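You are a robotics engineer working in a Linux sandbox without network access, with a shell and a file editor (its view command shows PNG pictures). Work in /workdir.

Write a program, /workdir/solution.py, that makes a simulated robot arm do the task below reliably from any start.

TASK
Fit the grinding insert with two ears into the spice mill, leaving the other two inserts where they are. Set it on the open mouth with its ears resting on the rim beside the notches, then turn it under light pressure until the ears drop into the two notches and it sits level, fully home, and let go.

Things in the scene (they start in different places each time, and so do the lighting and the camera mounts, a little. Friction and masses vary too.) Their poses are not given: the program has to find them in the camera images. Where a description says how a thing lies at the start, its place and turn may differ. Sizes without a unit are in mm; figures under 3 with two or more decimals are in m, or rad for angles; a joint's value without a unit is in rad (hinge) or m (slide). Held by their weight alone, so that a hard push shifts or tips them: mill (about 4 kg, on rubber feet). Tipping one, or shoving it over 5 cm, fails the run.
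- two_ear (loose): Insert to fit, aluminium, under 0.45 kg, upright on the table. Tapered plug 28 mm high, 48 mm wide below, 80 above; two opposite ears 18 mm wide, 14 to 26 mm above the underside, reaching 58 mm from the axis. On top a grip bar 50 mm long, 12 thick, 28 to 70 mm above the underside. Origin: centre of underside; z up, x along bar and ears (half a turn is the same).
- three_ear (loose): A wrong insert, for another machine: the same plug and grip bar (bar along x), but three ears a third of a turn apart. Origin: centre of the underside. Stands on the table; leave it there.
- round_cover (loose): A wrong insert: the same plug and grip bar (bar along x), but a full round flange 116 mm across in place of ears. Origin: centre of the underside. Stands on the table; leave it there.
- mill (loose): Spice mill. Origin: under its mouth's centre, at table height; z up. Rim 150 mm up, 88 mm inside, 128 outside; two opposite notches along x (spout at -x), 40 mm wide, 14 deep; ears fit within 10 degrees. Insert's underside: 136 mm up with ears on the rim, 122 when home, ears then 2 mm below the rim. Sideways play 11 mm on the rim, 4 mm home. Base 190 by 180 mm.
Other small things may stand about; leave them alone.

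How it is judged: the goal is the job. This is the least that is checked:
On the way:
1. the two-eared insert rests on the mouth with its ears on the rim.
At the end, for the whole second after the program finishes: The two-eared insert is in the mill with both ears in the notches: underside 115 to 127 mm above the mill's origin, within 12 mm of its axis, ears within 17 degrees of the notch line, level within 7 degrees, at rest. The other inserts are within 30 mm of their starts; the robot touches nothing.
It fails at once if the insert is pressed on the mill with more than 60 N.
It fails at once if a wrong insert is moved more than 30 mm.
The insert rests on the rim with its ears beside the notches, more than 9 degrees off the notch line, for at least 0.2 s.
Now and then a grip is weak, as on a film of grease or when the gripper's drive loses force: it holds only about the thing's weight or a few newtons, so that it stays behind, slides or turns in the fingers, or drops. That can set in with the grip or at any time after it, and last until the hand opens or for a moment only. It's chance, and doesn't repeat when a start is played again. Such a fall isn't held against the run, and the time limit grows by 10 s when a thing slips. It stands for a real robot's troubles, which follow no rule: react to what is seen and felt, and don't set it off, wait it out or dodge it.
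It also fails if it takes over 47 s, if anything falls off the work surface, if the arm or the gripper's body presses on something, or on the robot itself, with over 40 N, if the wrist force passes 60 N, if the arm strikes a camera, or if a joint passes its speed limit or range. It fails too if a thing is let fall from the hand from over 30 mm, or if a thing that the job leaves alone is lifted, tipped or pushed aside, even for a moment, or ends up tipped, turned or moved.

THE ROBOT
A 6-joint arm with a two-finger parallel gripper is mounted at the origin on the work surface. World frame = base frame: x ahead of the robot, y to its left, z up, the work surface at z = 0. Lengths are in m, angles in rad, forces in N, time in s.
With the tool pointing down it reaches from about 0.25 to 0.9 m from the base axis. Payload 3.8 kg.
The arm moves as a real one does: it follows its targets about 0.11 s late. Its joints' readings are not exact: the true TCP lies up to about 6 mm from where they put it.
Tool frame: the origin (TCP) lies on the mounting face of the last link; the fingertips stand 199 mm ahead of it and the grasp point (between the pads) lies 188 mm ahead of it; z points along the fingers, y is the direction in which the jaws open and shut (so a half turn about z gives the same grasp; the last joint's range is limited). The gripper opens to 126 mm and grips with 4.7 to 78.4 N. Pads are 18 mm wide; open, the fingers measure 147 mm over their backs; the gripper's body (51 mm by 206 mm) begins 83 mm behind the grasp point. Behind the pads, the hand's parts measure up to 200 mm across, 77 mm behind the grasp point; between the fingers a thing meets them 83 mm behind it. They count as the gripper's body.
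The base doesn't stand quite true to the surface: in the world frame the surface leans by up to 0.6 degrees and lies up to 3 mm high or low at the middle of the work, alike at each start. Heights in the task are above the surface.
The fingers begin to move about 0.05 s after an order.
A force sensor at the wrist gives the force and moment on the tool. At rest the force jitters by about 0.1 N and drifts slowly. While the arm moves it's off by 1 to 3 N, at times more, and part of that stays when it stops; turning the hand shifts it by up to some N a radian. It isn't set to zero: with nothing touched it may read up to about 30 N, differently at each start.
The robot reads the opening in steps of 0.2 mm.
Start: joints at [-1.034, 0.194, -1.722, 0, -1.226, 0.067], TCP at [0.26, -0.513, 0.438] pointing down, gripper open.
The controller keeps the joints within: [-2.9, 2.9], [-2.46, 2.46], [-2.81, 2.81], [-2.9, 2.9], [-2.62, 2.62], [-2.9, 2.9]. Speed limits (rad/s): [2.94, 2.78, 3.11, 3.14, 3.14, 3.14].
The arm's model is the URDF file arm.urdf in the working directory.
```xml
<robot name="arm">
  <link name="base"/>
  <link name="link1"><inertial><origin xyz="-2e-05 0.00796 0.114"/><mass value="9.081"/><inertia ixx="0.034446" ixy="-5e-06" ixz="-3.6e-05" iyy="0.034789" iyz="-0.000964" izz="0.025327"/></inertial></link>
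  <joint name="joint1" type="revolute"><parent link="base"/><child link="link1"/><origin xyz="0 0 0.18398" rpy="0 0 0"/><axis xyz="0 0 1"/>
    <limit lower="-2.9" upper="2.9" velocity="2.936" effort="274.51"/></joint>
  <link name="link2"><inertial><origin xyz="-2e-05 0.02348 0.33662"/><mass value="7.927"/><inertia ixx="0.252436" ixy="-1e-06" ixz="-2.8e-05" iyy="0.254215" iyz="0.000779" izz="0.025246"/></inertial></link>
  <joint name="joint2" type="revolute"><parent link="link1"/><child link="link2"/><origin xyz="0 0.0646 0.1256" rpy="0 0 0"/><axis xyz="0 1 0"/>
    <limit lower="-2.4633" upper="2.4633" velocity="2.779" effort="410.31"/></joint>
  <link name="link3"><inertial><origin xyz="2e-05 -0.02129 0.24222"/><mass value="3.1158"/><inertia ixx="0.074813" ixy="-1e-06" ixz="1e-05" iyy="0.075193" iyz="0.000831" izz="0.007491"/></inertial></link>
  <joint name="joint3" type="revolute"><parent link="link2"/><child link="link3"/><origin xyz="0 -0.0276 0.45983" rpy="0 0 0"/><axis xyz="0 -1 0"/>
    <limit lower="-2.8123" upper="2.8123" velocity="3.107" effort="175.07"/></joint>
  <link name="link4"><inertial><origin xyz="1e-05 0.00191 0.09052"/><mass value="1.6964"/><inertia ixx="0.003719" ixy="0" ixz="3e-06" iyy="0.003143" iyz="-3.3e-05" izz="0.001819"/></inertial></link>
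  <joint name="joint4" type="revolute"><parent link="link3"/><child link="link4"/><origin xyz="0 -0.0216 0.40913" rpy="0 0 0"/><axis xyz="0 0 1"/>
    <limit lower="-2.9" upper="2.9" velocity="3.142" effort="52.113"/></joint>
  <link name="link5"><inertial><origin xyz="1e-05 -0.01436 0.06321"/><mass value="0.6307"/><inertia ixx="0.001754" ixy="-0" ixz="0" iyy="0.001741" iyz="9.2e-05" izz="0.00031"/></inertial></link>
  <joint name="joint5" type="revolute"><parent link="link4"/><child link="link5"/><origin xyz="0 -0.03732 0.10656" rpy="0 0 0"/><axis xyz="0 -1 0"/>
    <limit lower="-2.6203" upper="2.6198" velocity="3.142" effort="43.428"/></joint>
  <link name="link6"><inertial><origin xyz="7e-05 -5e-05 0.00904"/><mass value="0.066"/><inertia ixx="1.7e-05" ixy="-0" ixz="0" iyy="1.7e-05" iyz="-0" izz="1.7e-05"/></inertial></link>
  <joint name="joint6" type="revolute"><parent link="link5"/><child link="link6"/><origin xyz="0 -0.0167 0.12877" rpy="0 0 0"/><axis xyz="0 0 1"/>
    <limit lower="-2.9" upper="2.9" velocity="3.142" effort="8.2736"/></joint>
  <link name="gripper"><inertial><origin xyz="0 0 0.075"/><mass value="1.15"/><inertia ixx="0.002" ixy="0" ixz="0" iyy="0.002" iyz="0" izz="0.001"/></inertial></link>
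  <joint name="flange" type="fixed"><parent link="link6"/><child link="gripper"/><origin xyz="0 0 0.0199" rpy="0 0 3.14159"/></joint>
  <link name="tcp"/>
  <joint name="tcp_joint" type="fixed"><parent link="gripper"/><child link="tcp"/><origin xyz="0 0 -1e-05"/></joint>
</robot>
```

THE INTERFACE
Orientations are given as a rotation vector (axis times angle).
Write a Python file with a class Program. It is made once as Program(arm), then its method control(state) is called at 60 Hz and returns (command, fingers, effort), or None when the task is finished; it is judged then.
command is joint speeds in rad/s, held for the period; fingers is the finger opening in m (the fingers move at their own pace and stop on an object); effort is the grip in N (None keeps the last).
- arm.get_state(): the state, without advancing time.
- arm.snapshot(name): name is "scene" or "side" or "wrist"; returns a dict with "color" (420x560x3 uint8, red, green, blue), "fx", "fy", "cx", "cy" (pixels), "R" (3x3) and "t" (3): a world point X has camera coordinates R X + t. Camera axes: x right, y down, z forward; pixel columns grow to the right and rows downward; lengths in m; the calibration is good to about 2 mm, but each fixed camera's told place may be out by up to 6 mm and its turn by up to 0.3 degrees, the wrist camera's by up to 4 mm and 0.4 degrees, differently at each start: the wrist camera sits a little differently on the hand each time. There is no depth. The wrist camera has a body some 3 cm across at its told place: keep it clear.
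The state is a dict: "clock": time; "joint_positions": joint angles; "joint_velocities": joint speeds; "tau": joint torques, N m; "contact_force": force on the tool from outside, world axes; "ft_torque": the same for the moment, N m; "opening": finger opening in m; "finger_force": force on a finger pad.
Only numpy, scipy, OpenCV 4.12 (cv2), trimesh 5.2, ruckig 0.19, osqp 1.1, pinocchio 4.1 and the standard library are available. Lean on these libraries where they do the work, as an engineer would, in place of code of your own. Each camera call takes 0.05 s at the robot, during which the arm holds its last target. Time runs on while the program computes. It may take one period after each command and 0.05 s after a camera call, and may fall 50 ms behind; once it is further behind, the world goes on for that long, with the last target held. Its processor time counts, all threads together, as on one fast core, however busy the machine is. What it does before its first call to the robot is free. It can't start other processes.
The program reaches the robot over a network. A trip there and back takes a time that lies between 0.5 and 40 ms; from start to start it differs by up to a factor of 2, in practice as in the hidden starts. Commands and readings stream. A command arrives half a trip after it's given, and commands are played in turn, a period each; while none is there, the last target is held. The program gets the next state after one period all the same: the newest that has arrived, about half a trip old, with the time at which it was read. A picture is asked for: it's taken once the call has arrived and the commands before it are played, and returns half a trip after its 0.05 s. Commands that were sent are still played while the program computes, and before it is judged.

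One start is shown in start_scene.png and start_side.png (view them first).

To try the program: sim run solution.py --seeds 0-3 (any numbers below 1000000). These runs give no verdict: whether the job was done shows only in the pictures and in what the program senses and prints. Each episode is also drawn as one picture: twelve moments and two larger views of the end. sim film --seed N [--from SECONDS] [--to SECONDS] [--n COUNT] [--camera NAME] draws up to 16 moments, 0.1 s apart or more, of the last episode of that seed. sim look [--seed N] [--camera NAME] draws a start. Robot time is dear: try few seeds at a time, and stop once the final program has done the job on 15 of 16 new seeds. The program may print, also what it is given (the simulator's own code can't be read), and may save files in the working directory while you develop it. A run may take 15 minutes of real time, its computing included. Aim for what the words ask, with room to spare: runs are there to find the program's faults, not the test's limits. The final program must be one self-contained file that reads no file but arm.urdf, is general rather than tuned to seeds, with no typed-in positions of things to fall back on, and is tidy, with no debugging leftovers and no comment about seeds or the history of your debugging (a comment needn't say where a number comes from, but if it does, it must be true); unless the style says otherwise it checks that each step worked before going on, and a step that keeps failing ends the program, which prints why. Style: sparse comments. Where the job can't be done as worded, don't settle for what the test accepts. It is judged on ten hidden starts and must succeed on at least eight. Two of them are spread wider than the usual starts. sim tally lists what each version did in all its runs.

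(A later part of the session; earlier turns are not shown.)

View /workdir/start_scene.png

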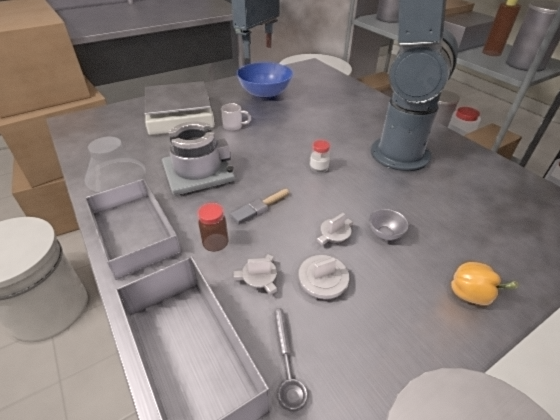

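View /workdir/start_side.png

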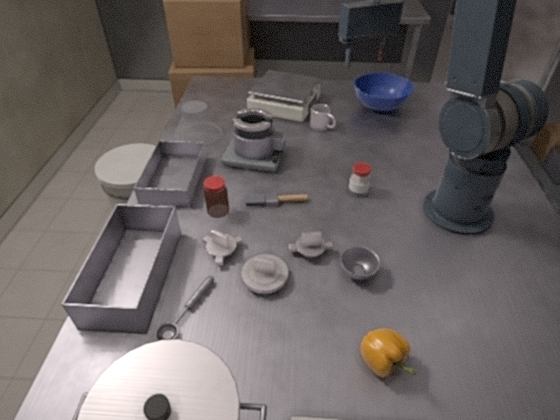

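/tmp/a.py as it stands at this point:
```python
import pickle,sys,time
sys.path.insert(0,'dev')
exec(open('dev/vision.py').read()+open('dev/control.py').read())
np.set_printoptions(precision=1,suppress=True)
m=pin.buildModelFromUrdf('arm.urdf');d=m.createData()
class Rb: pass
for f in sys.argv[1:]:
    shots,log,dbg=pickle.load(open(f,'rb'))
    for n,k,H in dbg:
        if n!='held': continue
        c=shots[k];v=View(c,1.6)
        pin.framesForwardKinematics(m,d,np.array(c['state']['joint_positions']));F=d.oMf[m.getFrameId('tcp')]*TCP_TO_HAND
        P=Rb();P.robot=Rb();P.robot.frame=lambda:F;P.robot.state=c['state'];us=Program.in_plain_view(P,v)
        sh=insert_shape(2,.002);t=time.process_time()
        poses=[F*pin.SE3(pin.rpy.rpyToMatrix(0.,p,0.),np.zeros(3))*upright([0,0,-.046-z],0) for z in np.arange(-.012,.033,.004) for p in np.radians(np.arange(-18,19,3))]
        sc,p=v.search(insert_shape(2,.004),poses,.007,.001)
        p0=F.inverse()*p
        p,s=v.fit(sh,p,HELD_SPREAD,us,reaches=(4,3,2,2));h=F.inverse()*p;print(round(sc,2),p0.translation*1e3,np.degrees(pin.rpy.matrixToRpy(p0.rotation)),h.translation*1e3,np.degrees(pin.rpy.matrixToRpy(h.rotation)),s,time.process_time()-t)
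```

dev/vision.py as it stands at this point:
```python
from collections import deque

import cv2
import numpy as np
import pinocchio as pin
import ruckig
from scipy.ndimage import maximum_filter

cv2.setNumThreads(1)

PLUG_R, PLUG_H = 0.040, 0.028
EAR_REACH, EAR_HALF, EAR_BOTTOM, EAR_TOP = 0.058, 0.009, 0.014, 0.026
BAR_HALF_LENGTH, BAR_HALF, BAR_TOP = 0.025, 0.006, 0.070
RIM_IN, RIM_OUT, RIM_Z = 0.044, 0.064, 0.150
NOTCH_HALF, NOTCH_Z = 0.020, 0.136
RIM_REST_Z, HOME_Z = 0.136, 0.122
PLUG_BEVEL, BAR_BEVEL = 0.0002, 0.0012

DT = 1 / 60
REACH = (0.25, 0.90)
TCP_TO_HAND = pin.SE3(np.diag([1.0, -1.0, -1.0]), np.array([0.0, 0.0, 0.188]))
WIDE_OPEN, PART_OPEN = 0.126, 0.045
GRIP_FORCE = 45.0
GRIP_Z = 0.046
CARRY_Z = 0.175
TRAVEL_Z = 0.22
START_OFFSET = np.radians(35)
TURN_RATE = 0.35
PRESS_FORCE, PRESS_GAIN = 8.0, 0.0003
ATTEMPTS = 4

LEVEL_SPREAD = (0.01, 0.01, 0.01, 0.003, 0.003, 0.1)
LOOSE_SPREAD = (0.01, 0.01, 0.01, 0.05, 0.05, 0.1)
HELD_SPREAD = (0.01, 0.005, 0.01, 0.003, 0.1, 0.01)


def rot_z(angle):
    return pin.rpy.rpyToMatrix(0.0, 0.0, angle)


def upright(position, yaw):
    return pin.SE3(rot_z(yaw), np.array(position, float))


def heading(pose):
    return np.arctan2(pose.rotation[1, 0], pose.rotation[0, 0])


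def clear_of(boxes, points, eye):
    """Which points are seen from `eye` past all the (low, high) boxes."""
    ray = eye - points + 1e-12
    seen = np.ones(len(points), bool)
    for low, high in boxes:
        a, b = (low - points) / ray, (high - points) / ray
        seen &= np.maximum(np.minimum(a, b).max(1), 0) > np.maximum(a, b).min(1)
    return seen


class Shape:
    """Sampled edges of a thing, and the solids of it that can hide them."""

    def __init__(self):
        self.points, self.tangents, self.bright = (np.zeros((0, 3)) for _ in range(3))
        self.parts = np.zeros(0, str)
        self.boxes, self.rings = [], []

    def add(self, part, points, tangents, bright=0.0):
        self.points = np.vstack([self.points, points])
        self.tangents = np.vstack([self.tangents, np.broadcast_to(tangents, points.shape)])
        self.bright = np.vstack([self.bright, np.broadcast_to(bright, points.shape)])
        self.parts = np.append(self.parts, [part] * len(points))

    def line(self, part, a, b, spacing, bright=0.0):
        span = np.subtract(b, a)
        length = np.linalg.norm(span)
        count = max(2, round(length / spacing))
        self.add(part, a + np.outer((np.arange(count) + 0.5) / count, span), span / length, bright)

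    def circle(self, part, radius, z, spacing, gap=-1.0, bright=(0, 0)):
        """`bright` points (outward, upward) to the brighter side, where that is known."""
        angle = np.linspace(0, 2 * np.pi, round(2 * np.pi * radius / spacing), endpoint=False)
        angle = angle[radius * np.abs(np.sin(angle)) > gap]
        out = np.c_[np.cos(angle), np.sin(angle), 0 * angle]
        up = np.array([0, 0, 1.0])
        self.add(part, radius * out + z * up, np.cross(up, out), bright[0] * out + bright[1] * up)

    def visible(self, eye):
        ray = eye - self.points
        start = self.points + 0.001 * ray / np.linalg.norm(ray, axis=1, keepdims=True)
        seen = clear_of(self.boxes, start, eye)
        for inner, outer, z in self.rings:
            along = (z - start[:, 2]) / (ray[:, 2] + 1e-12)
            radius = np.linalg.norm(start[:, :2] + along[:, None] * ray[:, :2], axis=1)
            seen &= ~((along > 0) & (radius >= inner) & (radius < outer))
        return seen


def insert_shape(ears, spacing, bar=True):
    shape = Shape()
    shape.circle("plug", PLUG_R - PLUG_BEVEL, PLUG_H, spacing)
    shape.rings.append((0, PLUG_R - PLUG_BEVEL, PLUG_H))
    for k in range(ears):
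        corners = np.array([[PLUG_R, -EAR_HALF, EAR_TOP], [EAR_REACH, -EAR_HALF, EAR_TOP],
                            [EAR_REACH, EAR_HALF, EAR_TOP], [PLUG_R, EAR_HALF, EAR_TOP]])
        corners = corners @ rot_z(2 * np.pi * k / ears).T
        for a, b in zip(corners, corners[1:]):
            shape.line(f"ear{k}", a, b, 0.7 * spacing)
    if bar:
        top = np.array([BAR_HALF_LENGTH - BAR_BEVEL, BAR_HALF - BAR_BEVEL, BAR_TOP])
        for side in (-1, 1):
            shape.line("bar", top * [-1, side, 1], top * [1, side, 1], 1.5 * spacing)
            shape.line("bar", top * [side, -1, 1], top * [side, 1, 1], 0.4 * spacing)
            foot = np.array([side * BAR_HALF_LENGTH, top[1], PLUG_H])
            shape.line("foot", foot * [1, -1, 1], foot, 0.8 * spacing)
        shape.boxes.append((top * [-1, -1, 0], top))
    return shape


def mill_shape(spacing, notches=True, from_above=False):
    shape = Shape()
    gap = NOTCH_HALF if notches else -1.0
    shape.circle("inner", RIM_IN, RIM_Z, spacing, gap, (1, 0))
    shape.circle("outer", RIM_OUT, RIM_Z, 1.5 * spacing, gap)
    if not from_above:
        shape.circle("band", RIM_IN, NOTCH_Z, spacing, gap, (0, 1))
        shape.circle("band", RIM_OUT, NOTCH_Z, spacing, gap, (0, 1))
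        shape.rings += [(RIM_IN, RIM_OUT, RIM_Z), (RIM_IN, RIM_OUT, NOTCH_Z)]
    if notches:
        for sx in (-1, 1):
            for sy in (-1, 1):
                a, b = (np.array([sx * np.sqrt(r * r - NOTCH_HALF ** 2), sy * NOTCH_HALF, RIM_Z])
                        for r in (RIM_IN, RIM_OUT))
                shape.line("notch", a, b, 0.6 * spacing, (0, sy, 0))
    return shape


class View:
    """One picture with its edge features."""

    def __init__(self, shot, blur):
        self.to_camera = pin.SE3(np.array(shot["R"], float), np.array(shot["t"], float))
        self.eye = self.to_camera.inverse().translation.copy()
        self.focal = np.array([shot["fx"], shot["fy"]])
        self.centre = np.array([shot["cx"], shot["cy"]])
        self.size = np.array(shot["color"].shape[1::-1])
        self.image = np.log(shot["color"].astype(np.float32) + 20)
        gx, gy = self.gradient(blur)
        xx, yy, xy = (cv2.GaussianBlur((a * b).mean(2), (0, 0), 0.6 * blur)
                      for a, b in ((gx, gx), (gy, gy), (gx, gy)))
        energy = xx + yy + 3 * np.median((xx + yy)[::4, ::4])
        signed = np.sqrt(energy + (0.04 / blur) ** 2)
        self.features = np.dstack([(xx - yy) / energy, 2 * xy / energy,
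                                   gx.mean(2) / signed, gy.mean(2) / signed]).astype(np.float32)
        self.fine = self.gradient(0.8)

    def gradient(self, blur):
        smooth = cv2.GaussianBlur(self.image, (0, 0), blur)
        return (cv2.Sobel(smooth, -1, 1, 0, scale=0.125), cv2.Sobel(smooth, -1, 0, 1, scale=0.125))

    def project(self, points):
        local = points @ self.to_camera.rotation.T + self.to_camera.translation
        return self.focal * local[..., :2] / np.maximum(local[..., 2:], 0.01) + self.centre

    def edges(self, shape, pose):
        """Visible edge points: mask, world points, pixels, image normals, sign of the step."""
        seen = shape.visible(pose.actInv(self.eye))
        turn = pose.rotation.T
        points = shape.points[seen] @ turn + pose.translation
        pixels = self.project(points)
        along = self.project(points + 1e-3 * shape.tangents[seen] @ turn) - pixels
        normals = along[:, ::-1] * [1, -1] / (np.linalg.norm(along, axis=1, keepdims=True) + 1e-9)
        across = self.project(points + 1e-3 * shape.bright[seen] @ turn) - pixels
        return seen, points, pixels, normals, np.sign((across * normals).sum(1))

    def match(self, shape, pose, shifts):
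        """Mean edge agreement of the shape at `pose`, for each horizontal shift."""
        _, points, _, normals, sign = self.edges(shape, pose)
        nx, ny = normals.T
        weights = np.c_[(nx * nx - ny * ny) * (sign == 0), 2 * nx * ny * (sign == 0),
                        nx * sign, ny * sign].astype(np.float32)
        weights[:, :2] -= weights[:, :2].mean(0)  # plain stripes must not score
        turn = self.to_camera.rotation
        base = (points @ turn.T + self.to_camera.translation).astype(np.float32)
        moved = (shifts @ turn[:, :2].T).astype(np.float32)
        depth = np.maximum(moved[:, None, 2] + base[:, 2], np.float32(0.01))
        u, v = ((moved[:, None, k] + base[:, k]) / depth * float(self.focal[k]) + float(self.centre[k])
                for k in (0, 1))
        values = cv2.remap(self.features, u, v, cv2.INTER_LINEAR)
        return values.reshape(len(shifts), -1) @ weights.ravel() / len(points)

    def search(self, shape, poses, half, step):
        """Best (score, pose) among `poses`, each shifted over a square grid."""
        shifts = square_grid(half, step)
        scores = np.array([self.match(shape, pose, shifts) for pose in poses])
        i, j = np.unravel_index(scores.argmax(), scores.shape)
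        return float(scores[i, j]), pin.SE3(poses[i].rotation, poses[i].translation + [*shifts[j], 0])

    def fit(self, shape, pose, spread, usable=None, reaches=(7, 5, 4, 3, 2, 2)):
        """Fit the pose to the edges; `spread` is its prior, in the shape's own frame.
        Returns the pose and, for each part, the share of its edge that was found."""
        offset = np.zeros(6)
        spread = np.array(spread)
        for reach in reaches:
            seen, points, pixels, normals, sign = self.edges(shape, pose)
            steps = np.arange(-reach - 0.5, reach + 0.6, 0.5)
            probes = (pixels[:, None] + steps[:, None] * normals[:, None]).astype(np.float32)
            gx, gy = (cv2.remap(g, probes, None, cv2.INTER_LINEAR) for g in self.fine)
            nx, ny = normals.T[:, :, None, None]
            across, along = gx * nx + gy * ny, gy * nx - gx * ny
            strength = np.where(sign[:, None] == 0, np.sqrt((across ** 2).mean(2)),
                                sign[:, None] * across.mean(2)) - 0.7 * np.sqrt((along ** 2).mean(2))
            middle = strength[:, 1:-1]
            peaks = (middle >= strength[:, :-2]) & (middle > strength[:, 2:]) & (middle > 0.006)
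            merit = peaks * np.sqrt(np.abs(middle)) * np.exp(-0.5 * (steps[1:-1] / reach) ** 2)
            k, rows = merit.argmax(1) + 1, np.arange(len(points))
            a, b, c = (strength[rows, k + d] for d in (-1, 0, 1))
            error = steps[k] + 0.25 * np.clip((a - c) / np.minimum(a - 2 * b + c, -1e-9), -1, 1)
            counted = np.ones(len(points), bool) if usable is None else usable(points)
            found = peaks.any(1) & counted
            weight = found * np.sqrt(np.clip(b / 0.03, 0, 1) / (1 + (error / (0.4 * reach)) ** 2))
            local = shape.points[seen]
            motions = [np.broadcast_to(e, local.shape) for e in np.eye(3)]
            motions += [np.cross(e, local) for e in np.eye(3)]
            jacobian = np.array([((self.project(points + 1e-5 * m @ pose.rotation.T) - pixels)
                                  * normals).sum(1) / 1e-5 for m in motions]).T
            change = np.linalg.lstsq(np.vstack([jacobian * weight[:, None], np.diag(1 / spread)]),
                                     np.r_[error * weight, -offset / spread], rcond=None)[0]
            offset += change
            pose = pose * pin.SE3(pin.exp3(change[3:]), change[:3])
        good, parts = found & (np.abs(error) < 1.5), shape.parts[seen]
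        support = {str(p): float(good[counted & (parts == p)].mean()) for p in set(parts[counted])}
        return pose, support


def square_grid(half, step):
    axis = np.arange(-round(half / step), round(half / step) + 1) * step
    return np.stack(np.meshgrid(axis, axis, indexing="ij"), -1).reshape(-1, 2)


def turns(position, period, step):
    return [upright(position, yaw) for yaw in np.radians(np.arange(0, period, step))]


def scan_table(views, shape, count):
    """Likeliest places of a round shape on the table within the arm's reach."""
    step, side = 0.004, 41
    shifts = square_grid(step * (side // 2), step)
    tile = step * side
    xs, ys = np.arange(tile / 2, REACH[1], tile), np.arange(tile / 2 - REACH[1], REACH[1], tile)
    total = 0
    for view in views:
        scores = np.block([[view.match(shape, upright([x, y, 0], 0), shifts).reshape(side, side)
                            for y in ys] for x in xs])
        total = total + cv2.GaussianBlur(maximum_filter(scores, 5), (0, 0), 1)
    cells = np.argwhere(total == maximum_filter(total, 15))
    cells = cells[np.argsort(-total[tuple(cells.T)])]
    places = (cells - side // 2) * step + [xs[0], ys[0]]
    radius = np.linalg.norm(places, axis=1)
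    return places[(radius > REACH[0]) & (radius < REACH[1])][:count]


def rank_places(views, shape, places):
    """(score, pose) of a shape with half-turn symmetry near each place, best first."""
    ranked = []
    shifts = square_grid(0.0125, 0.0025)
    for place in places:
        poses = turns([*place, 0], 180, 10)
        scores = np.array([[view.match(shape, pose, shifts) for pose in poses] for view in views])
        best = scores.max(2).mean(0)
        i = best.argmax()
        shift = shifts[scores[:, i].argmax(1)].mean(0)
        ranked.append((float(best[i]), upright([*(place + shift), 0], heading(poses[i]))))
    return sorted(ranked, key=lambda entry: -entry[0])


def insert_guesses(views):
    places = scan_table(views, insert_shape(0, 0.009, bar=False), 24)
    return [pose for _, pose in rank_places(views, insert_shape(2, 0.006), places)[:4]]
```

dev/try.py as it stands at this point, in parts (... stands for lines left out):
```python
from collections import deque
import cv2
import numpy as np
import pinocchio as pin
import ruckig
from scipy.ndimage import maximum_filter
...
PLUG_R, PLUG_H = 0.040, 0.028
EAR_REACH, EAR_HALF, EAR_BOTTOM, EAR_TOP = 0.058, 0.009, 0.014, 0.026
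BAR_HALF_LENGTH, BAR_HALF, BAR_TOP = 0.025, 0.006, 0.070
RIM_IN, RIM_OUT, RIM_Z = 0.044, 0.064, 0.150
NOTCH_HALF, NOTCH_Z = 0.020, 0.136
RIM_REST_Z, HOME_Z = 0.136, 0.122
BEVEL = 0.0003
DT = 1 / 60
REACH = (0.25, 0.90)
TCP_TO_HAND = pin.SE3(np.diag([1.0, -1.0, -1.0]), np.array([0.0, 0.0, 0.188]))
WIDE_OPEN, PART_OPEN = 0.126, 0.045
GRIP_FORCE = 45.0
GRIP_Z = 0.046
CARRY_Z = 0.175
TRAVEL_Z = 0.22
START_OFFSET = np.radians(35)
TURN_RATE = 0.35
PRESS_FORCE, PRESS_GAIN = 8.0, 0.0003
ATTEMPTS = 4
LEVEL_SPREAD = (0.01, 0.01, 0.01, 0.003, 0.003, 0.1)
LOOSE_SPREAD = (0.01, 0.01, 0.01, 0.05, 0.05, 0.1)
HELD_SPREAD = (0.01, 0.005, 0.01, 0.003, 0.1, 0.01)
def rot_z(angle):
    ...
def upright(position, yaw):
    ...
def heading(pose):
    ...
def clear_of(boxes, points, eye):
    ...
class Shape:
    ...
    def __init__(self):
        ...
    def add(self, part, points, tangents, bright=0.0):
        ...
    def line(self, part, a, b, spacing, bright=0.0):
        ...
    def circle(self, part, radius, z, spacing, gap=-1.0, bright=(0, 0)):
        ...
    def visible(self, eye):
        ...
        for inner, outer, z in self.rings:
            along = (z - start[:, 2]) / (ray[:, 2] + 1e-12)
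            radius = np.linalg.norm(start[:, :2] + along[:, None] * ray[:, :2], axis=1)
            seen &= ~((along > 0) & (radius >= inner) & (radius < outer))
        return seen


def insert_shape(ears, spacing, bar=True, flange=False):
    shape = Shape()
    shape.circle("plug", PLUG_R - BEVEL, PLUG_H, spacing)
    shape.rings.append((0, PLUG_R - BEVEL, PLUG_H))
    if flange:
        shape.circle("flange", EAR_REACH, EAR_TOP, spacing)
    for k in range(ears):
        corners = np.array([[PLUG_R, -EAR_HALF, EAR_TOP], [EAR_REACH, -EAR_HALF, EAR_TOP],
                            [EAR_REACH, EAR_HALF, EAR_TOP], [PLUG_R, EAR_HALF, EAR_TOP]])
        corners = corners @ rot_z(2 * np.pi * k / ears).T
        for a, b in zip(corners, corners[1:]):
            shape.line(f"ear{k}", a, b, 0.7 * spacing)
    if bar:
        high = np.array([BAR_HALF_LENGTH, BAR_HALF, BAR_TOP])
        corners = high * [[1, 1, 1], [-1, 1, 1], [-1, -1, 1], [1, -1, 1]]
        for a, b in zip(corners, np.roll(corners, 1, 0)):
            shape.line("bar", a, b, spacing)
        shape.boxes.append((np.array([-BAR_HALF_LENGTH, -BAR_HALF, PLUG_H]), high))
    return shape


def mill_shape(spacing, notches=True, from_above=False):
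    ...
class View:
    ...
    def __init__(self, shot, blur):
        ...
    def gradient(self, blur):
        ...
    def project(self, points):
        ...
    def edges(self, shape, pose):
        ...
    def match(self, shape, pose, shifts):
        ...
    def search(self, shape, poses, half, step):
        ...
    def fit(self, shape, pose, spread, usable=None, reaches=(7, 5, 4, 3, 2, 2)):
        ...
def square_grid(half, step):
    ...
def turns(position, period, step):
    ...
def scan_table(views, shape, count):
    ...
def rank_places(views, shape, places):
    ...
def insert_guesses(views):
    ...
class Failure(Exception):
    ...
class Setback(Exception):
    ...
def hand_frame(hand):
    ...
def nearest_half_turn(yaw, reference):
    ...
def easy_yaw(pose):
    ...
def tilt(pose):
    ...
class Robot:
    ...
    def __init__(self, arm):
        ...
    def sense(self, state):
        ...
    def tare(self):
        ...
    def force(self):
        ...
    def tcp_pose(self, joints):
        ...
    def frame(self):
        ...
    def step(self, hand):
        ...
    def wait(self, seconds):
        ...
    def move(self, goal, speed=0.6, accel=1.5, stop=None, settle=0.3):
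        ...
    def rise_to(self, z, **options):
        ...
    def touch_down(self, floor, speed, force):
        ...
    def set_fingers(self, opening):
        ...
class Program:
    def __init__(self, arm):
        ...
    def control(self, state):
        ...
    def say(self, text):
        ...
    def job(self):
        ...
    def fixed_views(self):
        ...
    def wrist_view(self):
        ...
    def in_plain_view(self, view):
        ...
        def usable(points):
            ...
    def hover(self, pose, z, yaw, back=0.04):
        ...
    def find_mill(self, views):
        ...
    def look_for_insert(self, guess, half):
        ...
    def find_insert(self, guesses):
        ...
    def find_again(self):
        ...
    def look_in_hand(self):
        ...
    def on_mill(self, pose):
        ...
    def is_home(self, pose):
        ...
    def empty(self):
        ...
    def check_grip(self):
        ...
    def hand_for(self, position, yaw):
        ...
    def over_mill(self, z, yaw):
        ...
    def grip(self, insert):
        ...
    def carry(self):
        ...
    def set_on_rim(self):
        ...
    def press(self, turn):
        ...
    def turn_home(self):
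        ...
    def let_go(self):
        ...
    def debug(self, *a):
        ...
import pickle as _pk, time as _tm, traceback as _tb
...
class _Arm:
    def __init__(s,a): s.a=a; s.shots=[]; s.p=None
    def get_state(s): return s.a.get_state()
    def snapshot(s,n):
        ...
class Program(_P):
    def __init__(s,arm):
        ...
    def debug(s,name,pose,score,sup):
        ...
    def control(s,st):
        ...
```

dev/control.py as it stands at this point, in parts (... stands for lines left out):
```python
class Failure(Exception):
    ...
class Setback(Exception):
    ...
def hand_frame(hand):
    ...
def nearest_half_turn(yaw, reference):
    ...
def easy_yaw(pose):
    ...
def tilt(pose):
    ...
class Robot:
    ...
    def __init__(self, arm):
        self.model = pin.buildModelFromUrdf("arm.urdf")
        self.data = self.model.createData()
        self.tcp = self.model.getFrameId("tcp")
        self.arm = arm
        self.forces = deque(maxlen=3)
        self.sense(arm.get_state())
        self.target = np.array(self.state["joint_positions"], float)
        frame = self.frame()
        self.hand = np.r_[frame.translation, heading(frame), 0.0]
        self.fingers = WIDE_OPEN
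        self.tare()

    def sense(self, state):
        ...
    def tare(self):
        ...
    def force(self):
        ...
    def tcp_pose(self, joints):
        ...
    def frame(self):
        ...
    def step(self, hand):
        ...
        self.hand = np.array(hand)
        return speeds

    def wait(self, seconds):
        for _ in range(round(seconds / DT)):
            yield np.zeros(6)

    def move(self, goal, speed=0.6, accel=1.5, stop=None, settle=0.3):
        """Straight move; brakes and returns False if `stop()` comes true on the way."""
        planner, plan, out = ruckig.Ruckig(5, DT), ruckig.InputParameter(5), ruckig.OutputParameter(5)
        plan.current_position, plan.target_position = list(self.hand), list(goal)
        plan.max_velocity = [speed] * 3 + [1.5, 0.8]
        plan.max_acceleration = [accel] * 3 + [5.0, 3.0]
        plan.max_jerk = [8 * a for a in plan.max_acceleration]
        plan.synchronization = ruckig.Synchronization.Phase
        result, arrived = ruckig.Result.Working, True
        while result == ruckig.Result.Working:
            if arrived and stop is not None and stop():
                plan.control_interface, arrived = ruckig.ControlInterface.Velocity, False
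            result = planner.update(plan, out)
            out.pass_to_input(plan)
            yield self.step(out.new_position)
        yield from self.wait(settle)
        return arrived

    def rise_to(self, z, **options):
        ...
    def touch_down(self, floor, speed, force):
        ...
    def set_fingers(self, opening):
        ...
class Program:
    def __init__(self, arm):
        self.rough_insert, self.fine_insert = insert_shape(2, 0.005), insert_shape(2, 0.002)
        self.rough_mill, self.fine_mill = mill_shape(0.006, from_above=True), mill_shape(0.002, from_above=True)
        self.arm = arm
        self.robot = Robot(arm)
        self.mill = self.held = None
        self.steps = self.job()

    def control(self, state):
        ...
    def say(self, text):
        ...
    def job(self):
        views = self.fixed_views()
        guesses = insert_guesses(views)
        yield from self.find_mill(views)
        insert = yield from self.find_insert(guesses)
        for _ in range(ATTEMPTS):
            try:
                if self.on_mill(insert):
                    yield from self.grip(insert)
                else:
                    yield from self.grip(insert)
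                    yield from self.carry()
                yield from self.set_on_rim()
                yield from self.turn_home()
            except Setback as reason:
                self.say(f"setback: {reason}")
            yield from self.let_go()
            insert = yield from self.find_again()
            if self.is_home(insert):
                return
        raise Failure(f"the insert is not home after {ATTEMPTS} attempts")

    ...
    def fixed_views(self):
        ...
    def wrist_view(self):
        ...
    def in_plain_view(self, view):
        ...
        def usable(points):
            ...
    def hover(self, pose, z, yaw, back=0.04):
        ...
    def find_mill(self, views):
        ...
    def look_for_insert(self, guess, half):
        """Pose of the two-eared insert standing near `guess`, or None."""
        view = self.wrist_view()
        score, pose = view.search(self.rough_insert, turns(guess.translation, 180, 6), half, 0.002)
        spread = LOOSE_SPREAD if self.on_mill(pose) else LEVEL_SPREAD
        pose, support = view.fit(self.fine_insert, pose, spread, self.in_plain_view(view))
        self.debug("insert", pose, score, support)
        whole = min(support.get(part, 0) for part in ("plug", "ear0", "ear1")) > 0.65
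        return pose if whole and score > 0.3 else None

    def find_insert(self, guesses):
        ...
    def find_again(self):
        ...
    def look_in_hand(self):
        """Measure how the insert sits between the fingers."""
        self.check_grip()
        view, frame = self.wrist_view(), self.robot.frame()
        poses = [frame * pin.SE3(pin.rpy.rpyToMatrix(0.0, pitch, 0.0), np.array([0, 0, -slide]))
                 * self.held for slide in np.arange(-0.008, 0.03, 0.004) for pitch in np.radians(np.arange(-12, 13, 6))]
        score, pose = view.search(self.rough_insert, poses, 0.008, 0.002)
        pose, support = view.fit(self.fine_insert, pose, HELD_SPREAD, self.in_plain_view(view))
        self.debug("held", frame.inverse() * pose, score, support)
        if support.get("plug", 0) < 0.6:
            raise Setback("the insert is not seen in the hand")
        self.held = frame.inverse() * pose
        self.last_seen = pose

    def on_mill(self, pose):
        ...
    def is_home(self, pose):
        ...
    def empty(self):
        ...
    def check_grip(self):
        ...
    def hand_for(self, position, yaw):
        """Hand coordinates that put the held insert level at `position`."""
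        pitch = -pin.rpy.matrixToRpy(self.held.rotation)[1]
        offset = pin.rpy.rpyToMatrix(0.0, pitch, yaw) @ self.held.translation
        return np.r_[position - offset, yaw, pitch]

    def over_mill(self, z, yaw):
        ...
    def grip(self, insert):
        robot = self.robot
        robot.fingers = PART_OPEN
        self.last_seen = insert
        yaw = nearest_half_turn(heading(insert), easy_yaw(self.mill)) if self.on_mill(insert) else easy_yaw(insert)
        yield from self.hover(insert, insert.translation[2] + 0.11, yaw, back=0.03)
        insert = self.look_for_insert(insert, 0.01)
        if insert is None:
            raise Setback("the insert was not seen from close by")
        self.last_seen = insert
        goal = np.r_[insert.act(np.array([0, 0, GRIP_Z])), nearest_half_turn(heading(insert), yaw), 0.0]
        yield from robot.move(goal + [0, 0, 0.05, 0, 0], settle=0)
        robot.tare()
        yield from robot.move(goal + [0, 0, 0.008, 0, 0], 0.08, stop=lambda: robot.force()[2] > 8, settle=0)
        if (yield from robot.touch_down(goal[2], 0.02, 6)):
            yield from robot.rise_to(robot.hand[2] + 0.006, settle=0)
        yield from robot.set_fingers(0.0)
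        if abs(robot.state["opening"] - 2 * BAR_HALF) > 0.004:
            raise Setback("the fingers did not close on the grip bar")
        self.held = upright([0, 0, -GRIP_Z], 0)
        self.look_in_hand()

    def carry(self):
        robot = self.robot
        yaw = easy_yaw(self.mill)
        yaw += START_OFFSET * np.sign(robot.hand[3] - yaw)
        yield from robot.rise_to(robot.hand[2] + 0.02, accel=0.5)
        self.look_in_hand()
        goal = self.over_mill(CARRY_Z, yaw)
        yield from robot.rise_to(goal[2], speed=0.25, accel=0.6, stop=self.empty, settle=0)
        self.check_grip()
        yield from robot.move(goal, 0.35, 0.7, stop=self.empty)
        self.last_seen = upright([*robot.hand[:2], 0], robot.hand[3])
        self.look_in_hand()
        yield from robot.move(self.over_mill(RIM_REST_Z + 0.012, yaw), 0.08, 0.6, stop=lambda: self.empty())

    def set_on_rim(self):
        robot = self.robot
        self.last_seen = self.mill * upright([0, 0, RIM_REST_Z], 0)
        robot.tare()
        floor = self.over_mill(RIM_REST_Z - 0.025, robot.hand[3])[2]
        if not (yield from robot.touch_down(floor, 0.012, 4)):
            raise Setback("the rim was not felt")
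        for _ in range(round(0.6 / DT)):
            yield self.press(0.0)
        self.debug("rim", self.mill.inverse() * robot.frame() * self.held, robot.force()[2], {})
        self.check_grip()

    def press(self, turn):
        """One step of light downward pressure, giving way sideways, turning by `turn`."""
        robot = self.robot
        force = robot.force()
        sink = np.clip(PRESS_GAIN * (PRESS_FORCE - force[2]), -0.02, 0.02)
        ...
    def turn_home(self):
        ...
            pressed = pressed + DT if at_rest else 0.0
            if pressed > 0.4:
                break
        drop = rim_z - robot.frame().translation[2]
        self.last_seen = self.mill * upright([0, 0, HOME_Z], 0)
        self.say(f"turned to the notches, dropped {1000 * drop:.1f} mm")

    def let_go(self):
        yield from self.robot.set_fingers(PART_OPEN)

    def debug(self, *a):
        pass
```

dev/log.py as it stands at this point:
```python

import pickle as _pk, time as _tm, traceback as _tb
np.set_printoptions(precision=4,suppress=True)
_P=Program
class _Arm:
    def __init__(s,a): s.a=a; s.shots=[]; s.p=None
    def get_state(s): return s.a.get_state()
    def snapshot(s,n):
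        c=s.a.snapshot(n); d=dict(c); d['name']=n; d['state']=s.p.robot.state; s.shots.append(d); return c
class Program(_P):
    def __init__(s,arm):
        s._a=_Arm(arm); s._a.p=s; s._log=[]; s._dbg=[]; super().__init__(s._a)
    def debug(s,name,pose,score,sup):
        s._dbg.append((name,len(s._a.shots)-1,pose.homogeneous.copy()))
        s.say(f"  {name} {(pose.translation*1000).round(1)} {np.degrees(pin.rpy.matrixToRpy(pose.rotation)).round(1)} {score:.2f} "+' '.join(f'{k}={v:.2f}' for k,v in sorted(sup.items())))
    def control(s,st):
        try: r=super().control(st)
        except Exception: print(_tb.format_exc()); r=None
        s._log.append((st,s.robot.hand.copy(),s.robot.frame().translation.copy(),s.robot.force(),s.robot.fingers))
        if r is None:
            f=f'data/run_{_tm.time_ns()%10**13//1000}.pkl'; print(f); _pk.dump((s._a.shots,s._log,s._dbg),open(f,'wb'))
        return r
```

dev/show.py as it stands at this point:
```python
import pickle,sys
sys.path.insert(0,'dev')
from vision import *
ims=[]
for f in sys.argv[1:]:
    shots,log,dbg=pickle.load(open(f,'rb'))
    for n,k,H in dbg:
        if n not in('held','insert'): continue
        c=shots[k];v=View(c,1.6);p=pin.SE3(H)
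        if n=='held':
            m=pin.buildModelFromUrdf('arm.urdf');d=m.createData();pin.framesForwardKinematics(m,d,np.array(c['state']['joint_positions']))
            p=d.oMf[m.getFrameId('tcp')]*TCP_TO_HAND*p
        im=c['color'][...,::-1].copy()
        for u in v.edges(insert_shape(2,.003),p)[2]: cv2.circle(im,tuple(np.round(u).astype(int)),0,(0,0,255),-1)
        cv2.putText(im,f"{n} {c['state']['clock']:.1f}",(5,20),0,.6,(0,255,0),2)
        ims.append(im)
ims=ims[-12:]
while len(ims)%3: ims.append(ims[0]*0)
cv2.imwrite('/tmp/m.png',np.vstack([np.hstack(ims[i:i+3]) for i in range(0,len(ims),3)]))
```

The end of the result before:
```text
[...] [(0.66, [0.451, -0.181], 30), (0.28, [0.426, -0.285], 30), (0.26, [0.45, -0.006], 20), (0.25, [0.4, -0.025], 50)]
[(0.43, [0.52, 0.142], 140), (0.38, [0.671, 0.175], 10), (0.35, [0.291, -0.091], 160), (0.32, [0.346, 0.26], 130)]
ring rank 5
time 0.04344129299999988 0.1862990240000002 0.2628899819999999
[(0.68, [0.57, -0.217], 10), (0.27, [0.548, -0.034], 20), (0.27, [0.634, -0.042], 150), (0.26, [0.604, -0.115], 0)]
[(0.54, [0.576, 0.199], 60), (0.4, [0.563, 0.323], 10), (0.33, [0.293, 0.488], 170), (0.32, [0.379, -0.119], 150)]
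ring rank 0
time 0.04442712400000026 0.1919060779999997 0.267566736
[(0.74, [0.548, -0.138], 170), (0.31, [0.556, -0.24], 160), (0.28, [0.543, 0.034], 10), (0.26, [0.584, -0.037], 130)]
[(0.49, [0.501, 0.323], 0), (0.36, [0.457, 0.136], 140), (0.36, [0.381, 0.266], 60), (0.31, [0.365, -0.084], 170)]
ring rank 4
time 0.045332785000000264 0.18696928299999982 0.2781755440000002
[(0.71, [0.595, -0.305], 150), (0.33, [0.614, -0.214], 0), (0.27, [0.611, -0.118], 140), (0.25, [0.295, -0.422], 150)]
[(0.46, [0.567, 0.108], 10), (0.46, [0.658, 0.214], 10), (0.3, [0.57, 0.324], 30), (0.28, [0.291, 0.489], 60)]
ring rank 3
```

```bash
cd /workdir; python3 - <<'E'
import re
v=open('dev/vision.py').read()
c=open('dev/control.py').read()
v=v.replace("def insert_shape(ears, spacing, bar=True):","def insert_shape(ears, spacing, bar=True, flange=False):").replace('''    for k in range(ears):''','''    if flange:
        shape.circle("flange", EAR_REACH, EAR_TOP, spacing)
    for k in range(ears):''')
c=re.sub(r"\n *self\.debug\(.*","",c).replace('''

    def debug(self, *a):
        pass''','')
c=c.replace("[speed] * 3 + [1.5, 0.8]","[speed] * 3 + [1.2, 0.8]").replace("speed=0.6,","speed=0.5,")
c=c.replace('''        self.arm = arm
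        self.robot = Robot(arm)
        self.mill = self.held = None
''','''        self.wrong_inserts = insert_shape(3, 0.002), insert_shape(0, 0.002, flange=True)
        self.arm = arm
        self.robot = Robot(arm)
        self.mill = self.held = self.last_seen = self.support = None
        self.rested_on_rim = False
''')
c=c.replace('''                if self.on_mill(insert):
                    yield from self.grip(insert)
                else:
                    yield from self.grip(insert)
                    yield from self.carry()
''','''                yield from self.grip(insert)
                yield from self.carry()
''').replace('''                self.say(f"setback: {reason}")
            yield from self.let_go()
''','''                self.say(f"setback: {reason}")
                yield from self.put_down()
            yield from self.robot.set_fingers(PART_OPEN)
''').replace("if self.is_home(insert):","if self.rested_on_rim and self.is_home(insert):")
c=c.replace('''        whole = min(support.get(part, 0) for part in ("plug", "ear0", "ear1")) > 0.65
        return pose if whole and score > 0.3 else None
''','''        if score < 0.3 or min(support.get(part, 0) for part in ("plug", "ear0", "ear1")) < 0.6:
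            return None
        wrong = max(view.search(shape, [pose, pose * upright([0, 0, 0], np.pi)], 0.001, 0.001)[0]
                    for shape in self.wrong_inserts)
        return pose if view.search(self.fine_insert, [pose], 0.001, 0.001)[0] > wrong else None
''')
a=c.index("        poses = [frame * pin.SE3");b=c.index("        if support.get(\"plug\", 0) < 0.6")
c=c[:a]+'''        poses = [frame * hand_frame([0, 0, 0, 0, pitch]) * upright([0, 0, -GRIP_Z - slide], 0)
                 for slide in np.arange(-0.012, 0.033, 0.004) for pitch in np.radians(np.arange(-18, 19, 3))]
        _, pose = view.search(self.rough_insert, poses, 0.007, 0.001)
        pose, support = view.fit(self.fine_insert, pose, HELD_SPREAD, self.in_plain_view(view), (4, 3, 2, 2))
'''+c[b:]
c=c.replace("insert_shape(2, 0.005), insert_shape(2, 0.002)","insert_shape(2, 0.004), insert_shape(2, 0.002)")
c=c.replace('''        pitch = -pin.rpy.matrixToRpy(self.held.rotation)[1]
''','''        pitch = -pin.rpy.matrixToRpy(self.held.rotation)[1]
        if abs(pitch) < np.radians(3):  # within the noise of the measurement
            pitch = 0.0
''')
c=c.replace('''        self.held = upright([0, 0, -GRIP_Z], 0)
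        self.look_in_hand()
''','''        self.support = robot.hand[2]
        self.look_in_hand()
''')
a=c.index("    def carry(self)");b=c.index("    def set_on_rim")
c=c[:a]+'''    def carry(self):
        robot = self.robot
        yaw = easy_yaw(self.mill)
        yaw += np.copysign(START_OFFSET, robot.hand[3] - yaw)
        gripped = self.held
        yield from robot.rise_to(robot.hand[2] + 0.02, accel=0.5, stop=self.empty)
        self.look_in_hand()
        if gripped.translation[2] - self.held.translation[2] > 0.007:
            raise Setback("the insert slides in the fingers")
        goal = self.over_mill(CARRY_Z, yaw)
        yield from robot.rise_to(goal[2], speed=0.25, accel=0.6, stop=self.empty, settle=0)
        self.check_grip()
        yield from robot.move(goal, 0.35, 0.7, stop=self.empty)
        self.last_seen = upright([*robot.hand[:2], 0], robot.hand[3])
        self.support = self.over_mill(RIM_REST_Z, yaw)[2]
        self.look_in_hand()
        yield from robot.move(self.over_mill(RIM_REST_Z + 0.012, yaw), 0.08, 0.6, stop=self.empty)

    def put_down(self):
        """Lower whatever is still in the hand onto its support."""
        robot = self.robot
        if not self.empty() and self.support is not None and robot.hand[2] > self.support:
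            robot.tare()
            yield from robot.touch_down(self.support - 0.003, 0.025, 5)

'''+c[b:]
c=c.replace('''            yield self.press(0.0)
        self.check_grip()
''','''            yield self.press(0.0)
        self.check_grip()
        self.rested_on_rim = True
''').replace('''

    def let_go(self):
        yield from self.robot.set_fingers(PART_OPEN)''','')
c=c.replace("        robot.fingers = PART_OPEN\n        self.last_seen = insert\n","        robot.fingers = PART_OPEN\n        self.last_seen, self.support = insert, None\n")
open('solution.py','w').write(v+c)
E
cat > dev/log.py <<'E'

import pickle as _pk, time as _tm, traceback as _tb
np.set_printoptions(precision=4,suppress=True)
_P=Program; _fit=View.fit; _search=View.search; _me=[]; _sc=[]
def _s(v,*a):
    r=_search(v,*a); _sc.append(round(r[0],2)); return r
def _f(v,shape,pose,spread,*a,**k):
    p,sup=_fit(v,shape,pose,spread,*a,**k); s=_me[0]
    name='mill' if shape is s.fine_mill else 'held' if spread is HELD_SPREAD else 'insert'
    q=s.robot.frame().inverse()*p if name=='held' else p
    if name=='insert' and s.mill is not None and s.on_mill(p): q=s.mill.inverse()*p
    s._dbg.append((name,len(s._a.shots)-1,p.homogeneous.copy()))
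    s.say(f"  {name} {(q.translation*1000).round(1)} {np.degrees(pin.rpy.matrixToRpy(q.rotation)).round(1)} {_sc[-4:]} "+' '.join(f'{k}={x:.2f}' for k,x in sorted(sup.items()))); _sc.clear()
    return p,sup
View.fit=_f; View.search=_s
class _Arm:
    def __init__(s,a): s.a=a; s.shots=[]; s.p=None
    def get_state(s): return s.a.get_state()
    def snapshot(s,n):
        c=s.a.snapshot(n); d=dict(c); d['name']=n; d['state']=s.p.robot.state; s.shots.append(d); return c
class Program(_P):
    def __init__(s,arm):
        _me[:]=[s]; s._a=_Arm(arm); s._a.p=s; s._log=[]; s._dbg=[]; s._f=f'data/run_{_tm.time_ns()%10**13//1000}.pkl'; print(s._f); s._n=0; super().__init__(s._a)
    def _save(s): _pk.dump((s._a.shots,s._log,s._dbg),open(s._f,'wb'))
    def control(s,st):
        try: r=super().control(st)
        except Exception: print(_tb.format_exc()); r=None
        s._log.append((st,s.robot.hand.copy(),s.robot.frame().translation.copy(),s.robot.force(),s.robot.fingers))
        if r is None:
            w=[l[0]['clock'] for l in s._log if l[4]==0 and .006<l[0]['opening']<.016 and l[0]['finger_force']<30]
            if len(w)>6: print('low finger force',len(w),w[6],w[-1])
            s._save()
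        return r
E
sed -i 's/^from vision import \*/sys.path.insert(0,"."); from solution import */' dev/show.py dev/t1.py dev/t2.py
python3 - <<'E'
s=open('dev/show.py').read()
a=s.index("        if n=='held':");b=s.index("        im=c[")
open('dev/show.py','w').write(s[:a]+s[b:])
E
rm dev/vision.py dev/control.py
cat solution.py dev/log.py > dev/try.py; sim run dev/try.py --seeds 2-9
```

```text
seed 2: ran (22.45 s, 0.91 s of it while the program computed)
  peaks (forces smoothed over 0.04 s; joint_speed as a share of its limit): {'wrist_N': 13.97, 'joint_speed': 0.39}
  printed:
    data/run_4596431509.pkl
      1.9 s    mill [ 504.  -270.3    2.6] [ -0.1   0.  152.2] [0.7] inner=1.00 notch=1.00 outer=0.87
      2.8 s    mill [ 503.8 -269.4    1.7] [ -0.   -0.  152.2] [0.62] inner=0.99 notch=0.99 outer=0.84
      5.0 s    insert [554.3 399.8  -4. ] [  0.2   0.2 170. ] [0.72] bar=0.96 ear0=1.00 ear1=1.00 foot=0.50 plug=0.99
      6.2 s    insert [553.5 401.   -3.2] [  0.3   0.3 170.1] [0.54, 0.56, 0.78, 0.67] bar=1.00 ear0=1.00 ear1=1.00 foot=1.00 plug=0.99
      8.1 s    held [ -1.3  -1.  -44.8] [-0.1  0.8 -0. ] [0.55, 0.43, 0.78, 0.54] bar=1.00 ear0=1.00 foot=1.00 plug=0.95
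      9.0 s    held [ -1.6  -1.  -45.4] [-0.1  0.9  0. ] [0.51] bar=1.00 ear0=1.00 foot=0.83 plug=0.92
     13.2 s    held [ -0.2  -0.5 -46.9] [-0.  -1.7 -0.3] [0.59] bar=0.83 ear0=1.00 foot=1.00 plug=0.92
     19.3 s  turned to the notches, dropped 14.1 mm
     21.0 s    insert [ -0.4   1.9 121.6] [ 0.9  0.4 -0.1] [0.73] bar=1.00 ear0=1.00 ear1=1.00 foot=1.00 plug=1.00
     21.0 s  done: the insert is home
seed 3: ran (21.38 s, 0.89 s of it while the program computed)
  peaks (forces smoothed over 0.04 s; joint_speed as a share of its limit): {'wrist_N': 12.38, 'joint_speed': 0.32}
  printed:
    data/run_4596753550.pkl
      2.3 s    mill [ 568.1 -227.1    4.2] [0.  0.  6.2] [0.82] inner=0.99 notch=0.99 outer=0.81
      3.2 s    mill [ 568.4 -226.7    4.2] [0.1 0.  6.2] [0.85] inner=0.94 notch=0.97 outer=0.74
      4.9 s    insert [578.2 192.   -0.9] [-0.2  0.2 61.7] [0.71] bar=0.96 ear0=0.97 ear1=1.00 foot=1.00 plug=0.99
      6.0 s    insert [578.3 192.9  -1. ] [-0.1  0.  61.5] [0.53, 0.54, 0.76, 0.73] bar=0.89 ear0=0.87 ear1=1.00 foot=1.00 plug=0.98
      7.9 s    held [ -0.3  -0.4 -47. ] [ 0.  -1.   0.3] [0.58, 0.45, 0.8, 0.61] bar=0.89 ear0=0.85 foot=1.00 plug=0.96
      8.9 s    held [ -0.3  -0.3 -47.1] [ 0.1 -1.   0.6] [0.58] bar=0.94 ear0=0.90 foot=1.00 plug=0.97
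     12.3 s    held [  0.3  -0.3 -43.4] [-0.  -0.4  0.3] [0.56] bar=0.94 ear0=0.95 foot=1.00 plug=0.97
     18.2 s  turned to the notches, dropped 14.0 mm
     19.9 s    insert [  0.   -0.9 120.9] [-0.4 -0.2  0. ] [0.83] bar=0.96 ear0=1.00 ear1=1.00 foot=1.00 plug=0.98
     19.9 s  done: the insert is home
seed 4: ran (23.25 s, 0.96 s of it while the program computed)
  peaks (forces smoothed over 0.04 s; joint_speed as a share of its limit): {'wrist_N': 10.98, 'joint_speed': 0.38}
  printed:
    data/run_4596645164.pkl
      1.9 s    mill [ 599.  -321.1    0.7] [ -0.    0.  151.9] [0.73] inner=0.96 notch=1.00 outer=0.76
      2.9 s    mill [ 598.8 -320.8    0.6] [ -0.    0.  151.9] [0.71] inner=0.89 notch=0.97 outer=0.80
      4.5 s    insert [573.1  98.9  -5.1] [-0.1 -0.2 13. ] [0.73] bar=0.96 ear0=1.00 ear1=1.00 foot=0.83 plug=0.98
      5.6 s    insert [572.9  99.7  -5.2] [-0.1 -0.2 13. ] [0.54, 0.53, 0.77, 0.71] bar=0.98 ear0=1.00 ear1=0.49 foot=0.83 plug=0.98
      5.6 s  setback: the insert was not seen from close by
      6.6 s    insert [572.9  99.6  -4.8] [-0.  -0.2 13. ] [0.72] bar=0.95 ear0=1.00 ear1=0.64 foot=1.00 plug=0.98
      7.5 s    insert [572.9  99.8  -5. ] [-0.1 -0.2 12.9] [0.55, 0.44, 0.74, 0.72] bar=0.96 ear0=1.00 ear1=0.87 foot=1.00 plug=0.98
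      9.4 s    held [ -0.8  -0.3 -47.4] [-0.  -0.6  0.6] [0.55, 0.42, 0.73, 0.59] bar=1.00 ear0=0.97 foot=1.00 plug=0.95
     10.4 s    held [ -1.   -0.4 -48. ] [-0.  -0.6  0. ] [0.58] bar=1.00 ear0=0.87 foot=1.00 plug=0.97
     13.8 s    held [ -7.   -0.4 -47.4] [-0.1 12.9 -0.3] [0.5] bar=0.77 ear0=0.87 foot=0.33 plug=0.85
     19.9 s  turned to the notches, dropped 18.5 mm
     21.8 s    insert [  0.2   2.7 120.3] [0.1 0.6 0.1] [0.76] bar=0.95 ear0=0.97 ear1=1.00 foot=0.83 plug=0.99
     21.8 s  done: the insert is home
seed 5: ran (21.86 s, 0.9 s of it while the program computed)
  peaks (forces smoothed over 0.04 s; joint_speed as a share of its limit): {'wrist_N': 34.3, 'joint_speed': 0.39}
  printed:
    data/run_4596573649.pkl
      2.1 s    mill [ 550.5 -151.2    0.7] [ -0.1   0.  165.5] [0.67] inner=0.99 notch=0.99 outer=0.89
      3.0 s    mill [ 550.4 -151.1    0.3] [ -0.   -0.  165.5] [0.66] inner=0.97 notch=0.94 outer=0.85
      4.8 s    insert [506.6 317.5  -4.9] [-0.2 -0.2  4.4] [0.69] bar=0.96 ear0=1.00 ear1=1.00 foot=1.00 plug=0.98
      5.9 s    insert [505.7 318.5  -4.6] [ 0.4 -0.   4.6] [0.54, 0.5, 0.76, 0.63] bar=0.91 ear0=1.00 ear1=1.00 foot=0.33 plug=0.97
      7.8 s    held [ -7.7  -1.4 -41.6] [-0.2 14.4 -0.5] [0.52, 0.39, 0.74, 0.41] bar=0.68 ear0=0.77 foot=0.33 plug=0.84
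      8.8 s    held [ -7.9  -1.2 -41.2] [-0.1 14.5 -0.7] [0.36] bar=0.52 ear0=1.00 foot=0.67 plug=0.77
     12.3 s    held [ -8.5  -1.  -40.3] [-0.2 15.9 -0.6] [0.5] bar=0.69 ear0=0.56 foot=0.83 plug=0.91
     18.4 s  turned to the notches, dropped 13.7 mm
     20.4 s    insert [  1.3   3.7 121.7] [ 0.6  1.4 -0.2] [0.67] bar=0.96 ear0=1.00 ear1=1.00 foot=0.83 plug=0.95
     20.4 s  done: the insert is home
seed 6: ran (21.87 s, 0.88 s of it while the program computed)
  peaks (forces smoothed over 0.04 s; joint_speed as a share of its limit): {'wrist_N': 15.59, 'joint_speed': 0.45}
  printed:
    data/run_4621212789.pkl
      2.1 s    mill [ 506.  -175.7    5.4] [ -0.  -0. 172.] [0.69] inner=0.98 notch=1.00 outer=0.79
      3.0 s    mill [ 506.  -175.7    5.7] [  0.   0. 172.] [0.69] inner=0.94 notch=1.00 outer=0.72
      4.8 s    insert [522.6 299.4  -0.3] [ -0.1   0.2 146.1] [0.67] bar=0.95 ear0=0.97 ear1=1.00 foot=0.33 plug=0.98
      5.9 s    insert [521.8 300.   -0.1] [ -0.2   0.3 146.1] [0.53, 0.55, 0.73, 0.65] bar=0.96 ear0=0.97 ear1=1.00 foot=0.33 plug=0.98
      7.8 s    held [ -1.   -1.  -46.2] [-0.   0.3 -0.4] [0.56, 0.43, 0.76, 0.57] bar=0.94 ear0=1.00 foot=1.00 plug=0.91
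      8.8 s    held [ -0.8  -1.2 -50.5] [ 0.2  0.2 -0.3] [0.52] bar=0.90 ear0=1.00 foot=1.00 plug=0.85
     12.4 s    held [ -0.9  -1.3 -50.9] [0.1 0.3 0.2] [0.51] bar=0.90 ear0=0.90 foot=1.00 plug=0.97
     18.7 s  turned to the notches, dropped 14.0 mm
     20.4 s    insert [ -2.3   1.5 120.4] [0.3 0.3 0.1] [0.75] bar=0.96 ear0=1.00 ear1=1.00 foot=1.00 plug=0.99
     20.4 s  done: the insert is home
    low finger force 21 8.0583 8.2917
seed 7: ran (22.74 s, 1.02 s of it while the program computed)
  peaks (forces smoothed over 0.04 s; joint_speed as a share of its limit): {'wrist_N': 20.35, 'joint_speed': 0.42}
  printed:
    data/run_4621788989.pkl
      2.2 s    mill [ 451.3 -133.8    2.8] [ -0.   -0.  161.8] [0.84] inner=1.00 notch=0.99 outer=0.85
      3.1 s    mill [ 451.3 -133.5    2.6] [  0.   -0.  161.8] [0.85] inner=0.96 notch=0.97 outer=0.79
      4.8 s    insert [567.8 319.7  -1.1] [ -0.1   0.1 155.5] [0.63] bar=0.98 ear0=0.36 ear1=0.97 foot=0.50 plug=0.99
      6.2 s    insert [686.   82.7   0.1] [  0.1   0.  174.8] [0.76] bar=0.95 ear0=1.00 ear1=1.00 foot=0.50 plug=0.99
      7.3 s    insert [685.8  83.4   0.1] [  0.3   0.1 174.8] [0.55, 0.53, 0.76, 0.75] bar=0.96 ear0=0.97 ear1=0.95 foot=1.00 plug=0.98
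      9.3 s    held [ -0.8   0.6 -47.9] [-0.1 -1.3  0. ] [0.58, 0.45, 0.8, 0.61] bar=0.89 ear0=0.90 foot=1.00 plug=0.88
     10.2 s    held [ -0.9   0.6 -48.4] [-0.1 -1.4  0.1] [0.6] bar=0.94 ear0=0.95 foot=1.00 plug=0.86
     13.1 s    held [ -0.6   1.1 -47.1] [ 0.  -1.1 -0.5] [0.57] bar=0.94 ear0=0.97 foot=1.00 plug=0.79
     19.6 s  turned to the notches, dropped 14.1 mm
     21.3 s    insert [ -1.4   0.3 122.2] [0.5 0.6 0.1] [0.79] bar=0.96 ear0=1.00 ear1=1.00 foot=1.00 plug=0.98
     21.3 s  done: the insert is home
seed 8: ran (29.48 s, 1.14 s of it while the program computed)
  peaks (forces smoothed over 0.04 s; joint_speed as a share of its limit): {'wrist_N': 20.58, 'joint_speed': 0.3}
  printed:
    data/run_4623893194.pkl
      2.5 s    mill [428.3 -96.    3. ] [-0.1  0.  20.2] [0.69] inner=0.94 notch=0.97 outer=0.78
      3.4 s    mill [428.4 -95.5   3.5] [-0.1  0.  20.3] [0.66] inner=0.90 notch=0.99 outer=0.79
      5.6 s    insert [496.9 357.8  -2.7] [ -0.3   0.2 118.1] [0.72] bar=1.00 ear0=1.00 ear1=1.00 foot=0.50 plug=0.95
      6.7 s    insert [496.  358.7  -1.7] [ -0.4   0.1 118.2] [0.53, 0.56, 0.77, 0.72] bar=0.98 ear0=1.00 ear1=1.00 foot=0.67 plug=0.98
      8.7 s    held [ -0.8   1.  -45.9] [-0.2  2.1 -0.1] [0.56, 0.45, 0.81, 0.62] bar=0.95 ear0=1.00 foot=0.50 plug=0.90
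      9.6 s    held [ -1.1   1.  -66. ] [-0.1  2.1 -0.1] [0.64] bar=0.95 ear0=0.97 foot=0.50 plug=0.95
      9.6 s  setback: the insert slides in the fingers
     12.4 s    insert [496.  358.5  -2.6] [ -0.4   0.2 117.9] [0.71] bar=0.98 ear0=1.00 ear1=1.00 foot=1.00 plug=0.98
     13.2 s    insert [495.9 358.8  -1.4] [ -0.5   0.1 117.9] [0.54, 0.45, 0.8, 0.77] bar=1.00 ear0=1.00 ear1=1.00 foot=0.83 plug=0.95
     15.1 s    held [ -1.    1.1 -46.1] [-0.2  2.2 -0.1] [0.57, 0.46, 0.83, 0.63] bar=0.95 ear0=0.97 foot=0.83 plug=0.90
     16.1 s    held [ -1.2   1.1 -46.5] [-0.2  2.3 -0. ] [0.59] bar=0.95 ear0=1.00 foot=0.83 plug=0.96
     19.6 s    held [ -0.4   0.9 -49.1] [-0.1  0.2 -0.6] [0.58] bar=0.75 ear0=0.92 foot=0.83 plug=0.91
     26.3 s  turned to the notches, dropped 14.0 mm
     28.0 s    insert [  2.1  -1.1 119.8] [-0.5 -0.  -0.3] [0.73] bar=0.89 ear0=0.97 ear1=1.00 foot=0.67 plug=0.97
     28.0 s  done: the insert is home
    low finger force 108 8.8667 15.0
seed 9: ran (21.17 s, 0.78 s of it while the program computed)
  peaks (forces smoothed over 0.04 s; joint_speed as a share of its limit): {'wrist_N': 11.22, 'joint_speed': 0.35}
  printed:
    data/run_4624332529.pkl
      2.5 s    mill [ 600.1 -235.2    4.3] [ 0.1  0.  19.5] [0.72] inner=0.88 notch=1.00 outer=0.89
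      3.3 s    mill [ 599.6 -235.1    3.6] [ 0.   0.  19.6] [0.67] inner=0.90 notch=0.99 outer=0.90
      4.8 s    insert [469.1  95.1  -2.1] [-0.3 -0.1 56.5] [0.66] bar=0.95 ear0=1.00 ear1=0.95 foot=1.00 plug=0.98
      5.9 s    insert [468.3  95.9  -1.6] [-0.4 -0.  56.4] [0.51, 0.57, 0.73, 0.64] bar=0.93 ear0=1.00 ear1=0.92 foot=0.00 plug=0.99
      7.9 s    held [ -0.2  -1.9 -46.4] [-0.1 -0.7  0. ] [0.57, 0.46, 0.8, 0.59] bar=0.78 ear0=1.00 foot=1.00 plug=0.96
      8.8 s    held [ -0.4  -1.9 -46.7] [-0.1 -0.6  0.1] [0.58] bar=0.78 ear0=1.00 foot=1.00 plug=0.97
     12.0 s    held [ -1.7  -1.8 -46.5] [-0.   1.6  0. ] [0.6] bar=0.85 ear0=1.00 foot=1.00 plug=0.94
     18.0 s  turned to the notches, dropped 14.0 mm
     19.7 s    insert [  0.6  -0.6 121.2] [-1.1 -0.1 -0. ] [0.79] bar=0.98 ear0=1.00 ear1=1.00 foot=1.00 plug=0.98
     19.7 s  done: the insert is home
seed 2 drawn, picture: /workdir/pics/film_17_2.png
seed 3 drawn, picture: /workdir/pics/film_17_3.png
seed 4 drawn, picture: /workdir/pics/film_17_4.png
seed 5 drawn, picture: /workdir/pics/film_17_5.png
seed 6 drawn, picture: /workdir/pics/film_17_6.png
seed 7 drawn, picture: /workdir/pics/film_17_7.png
seed 8 drawn, picture: /workdir/pics/film_17_8.png
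seed 9 drawn, picture: /workdir/pics/film_17_9.png
8 run
```

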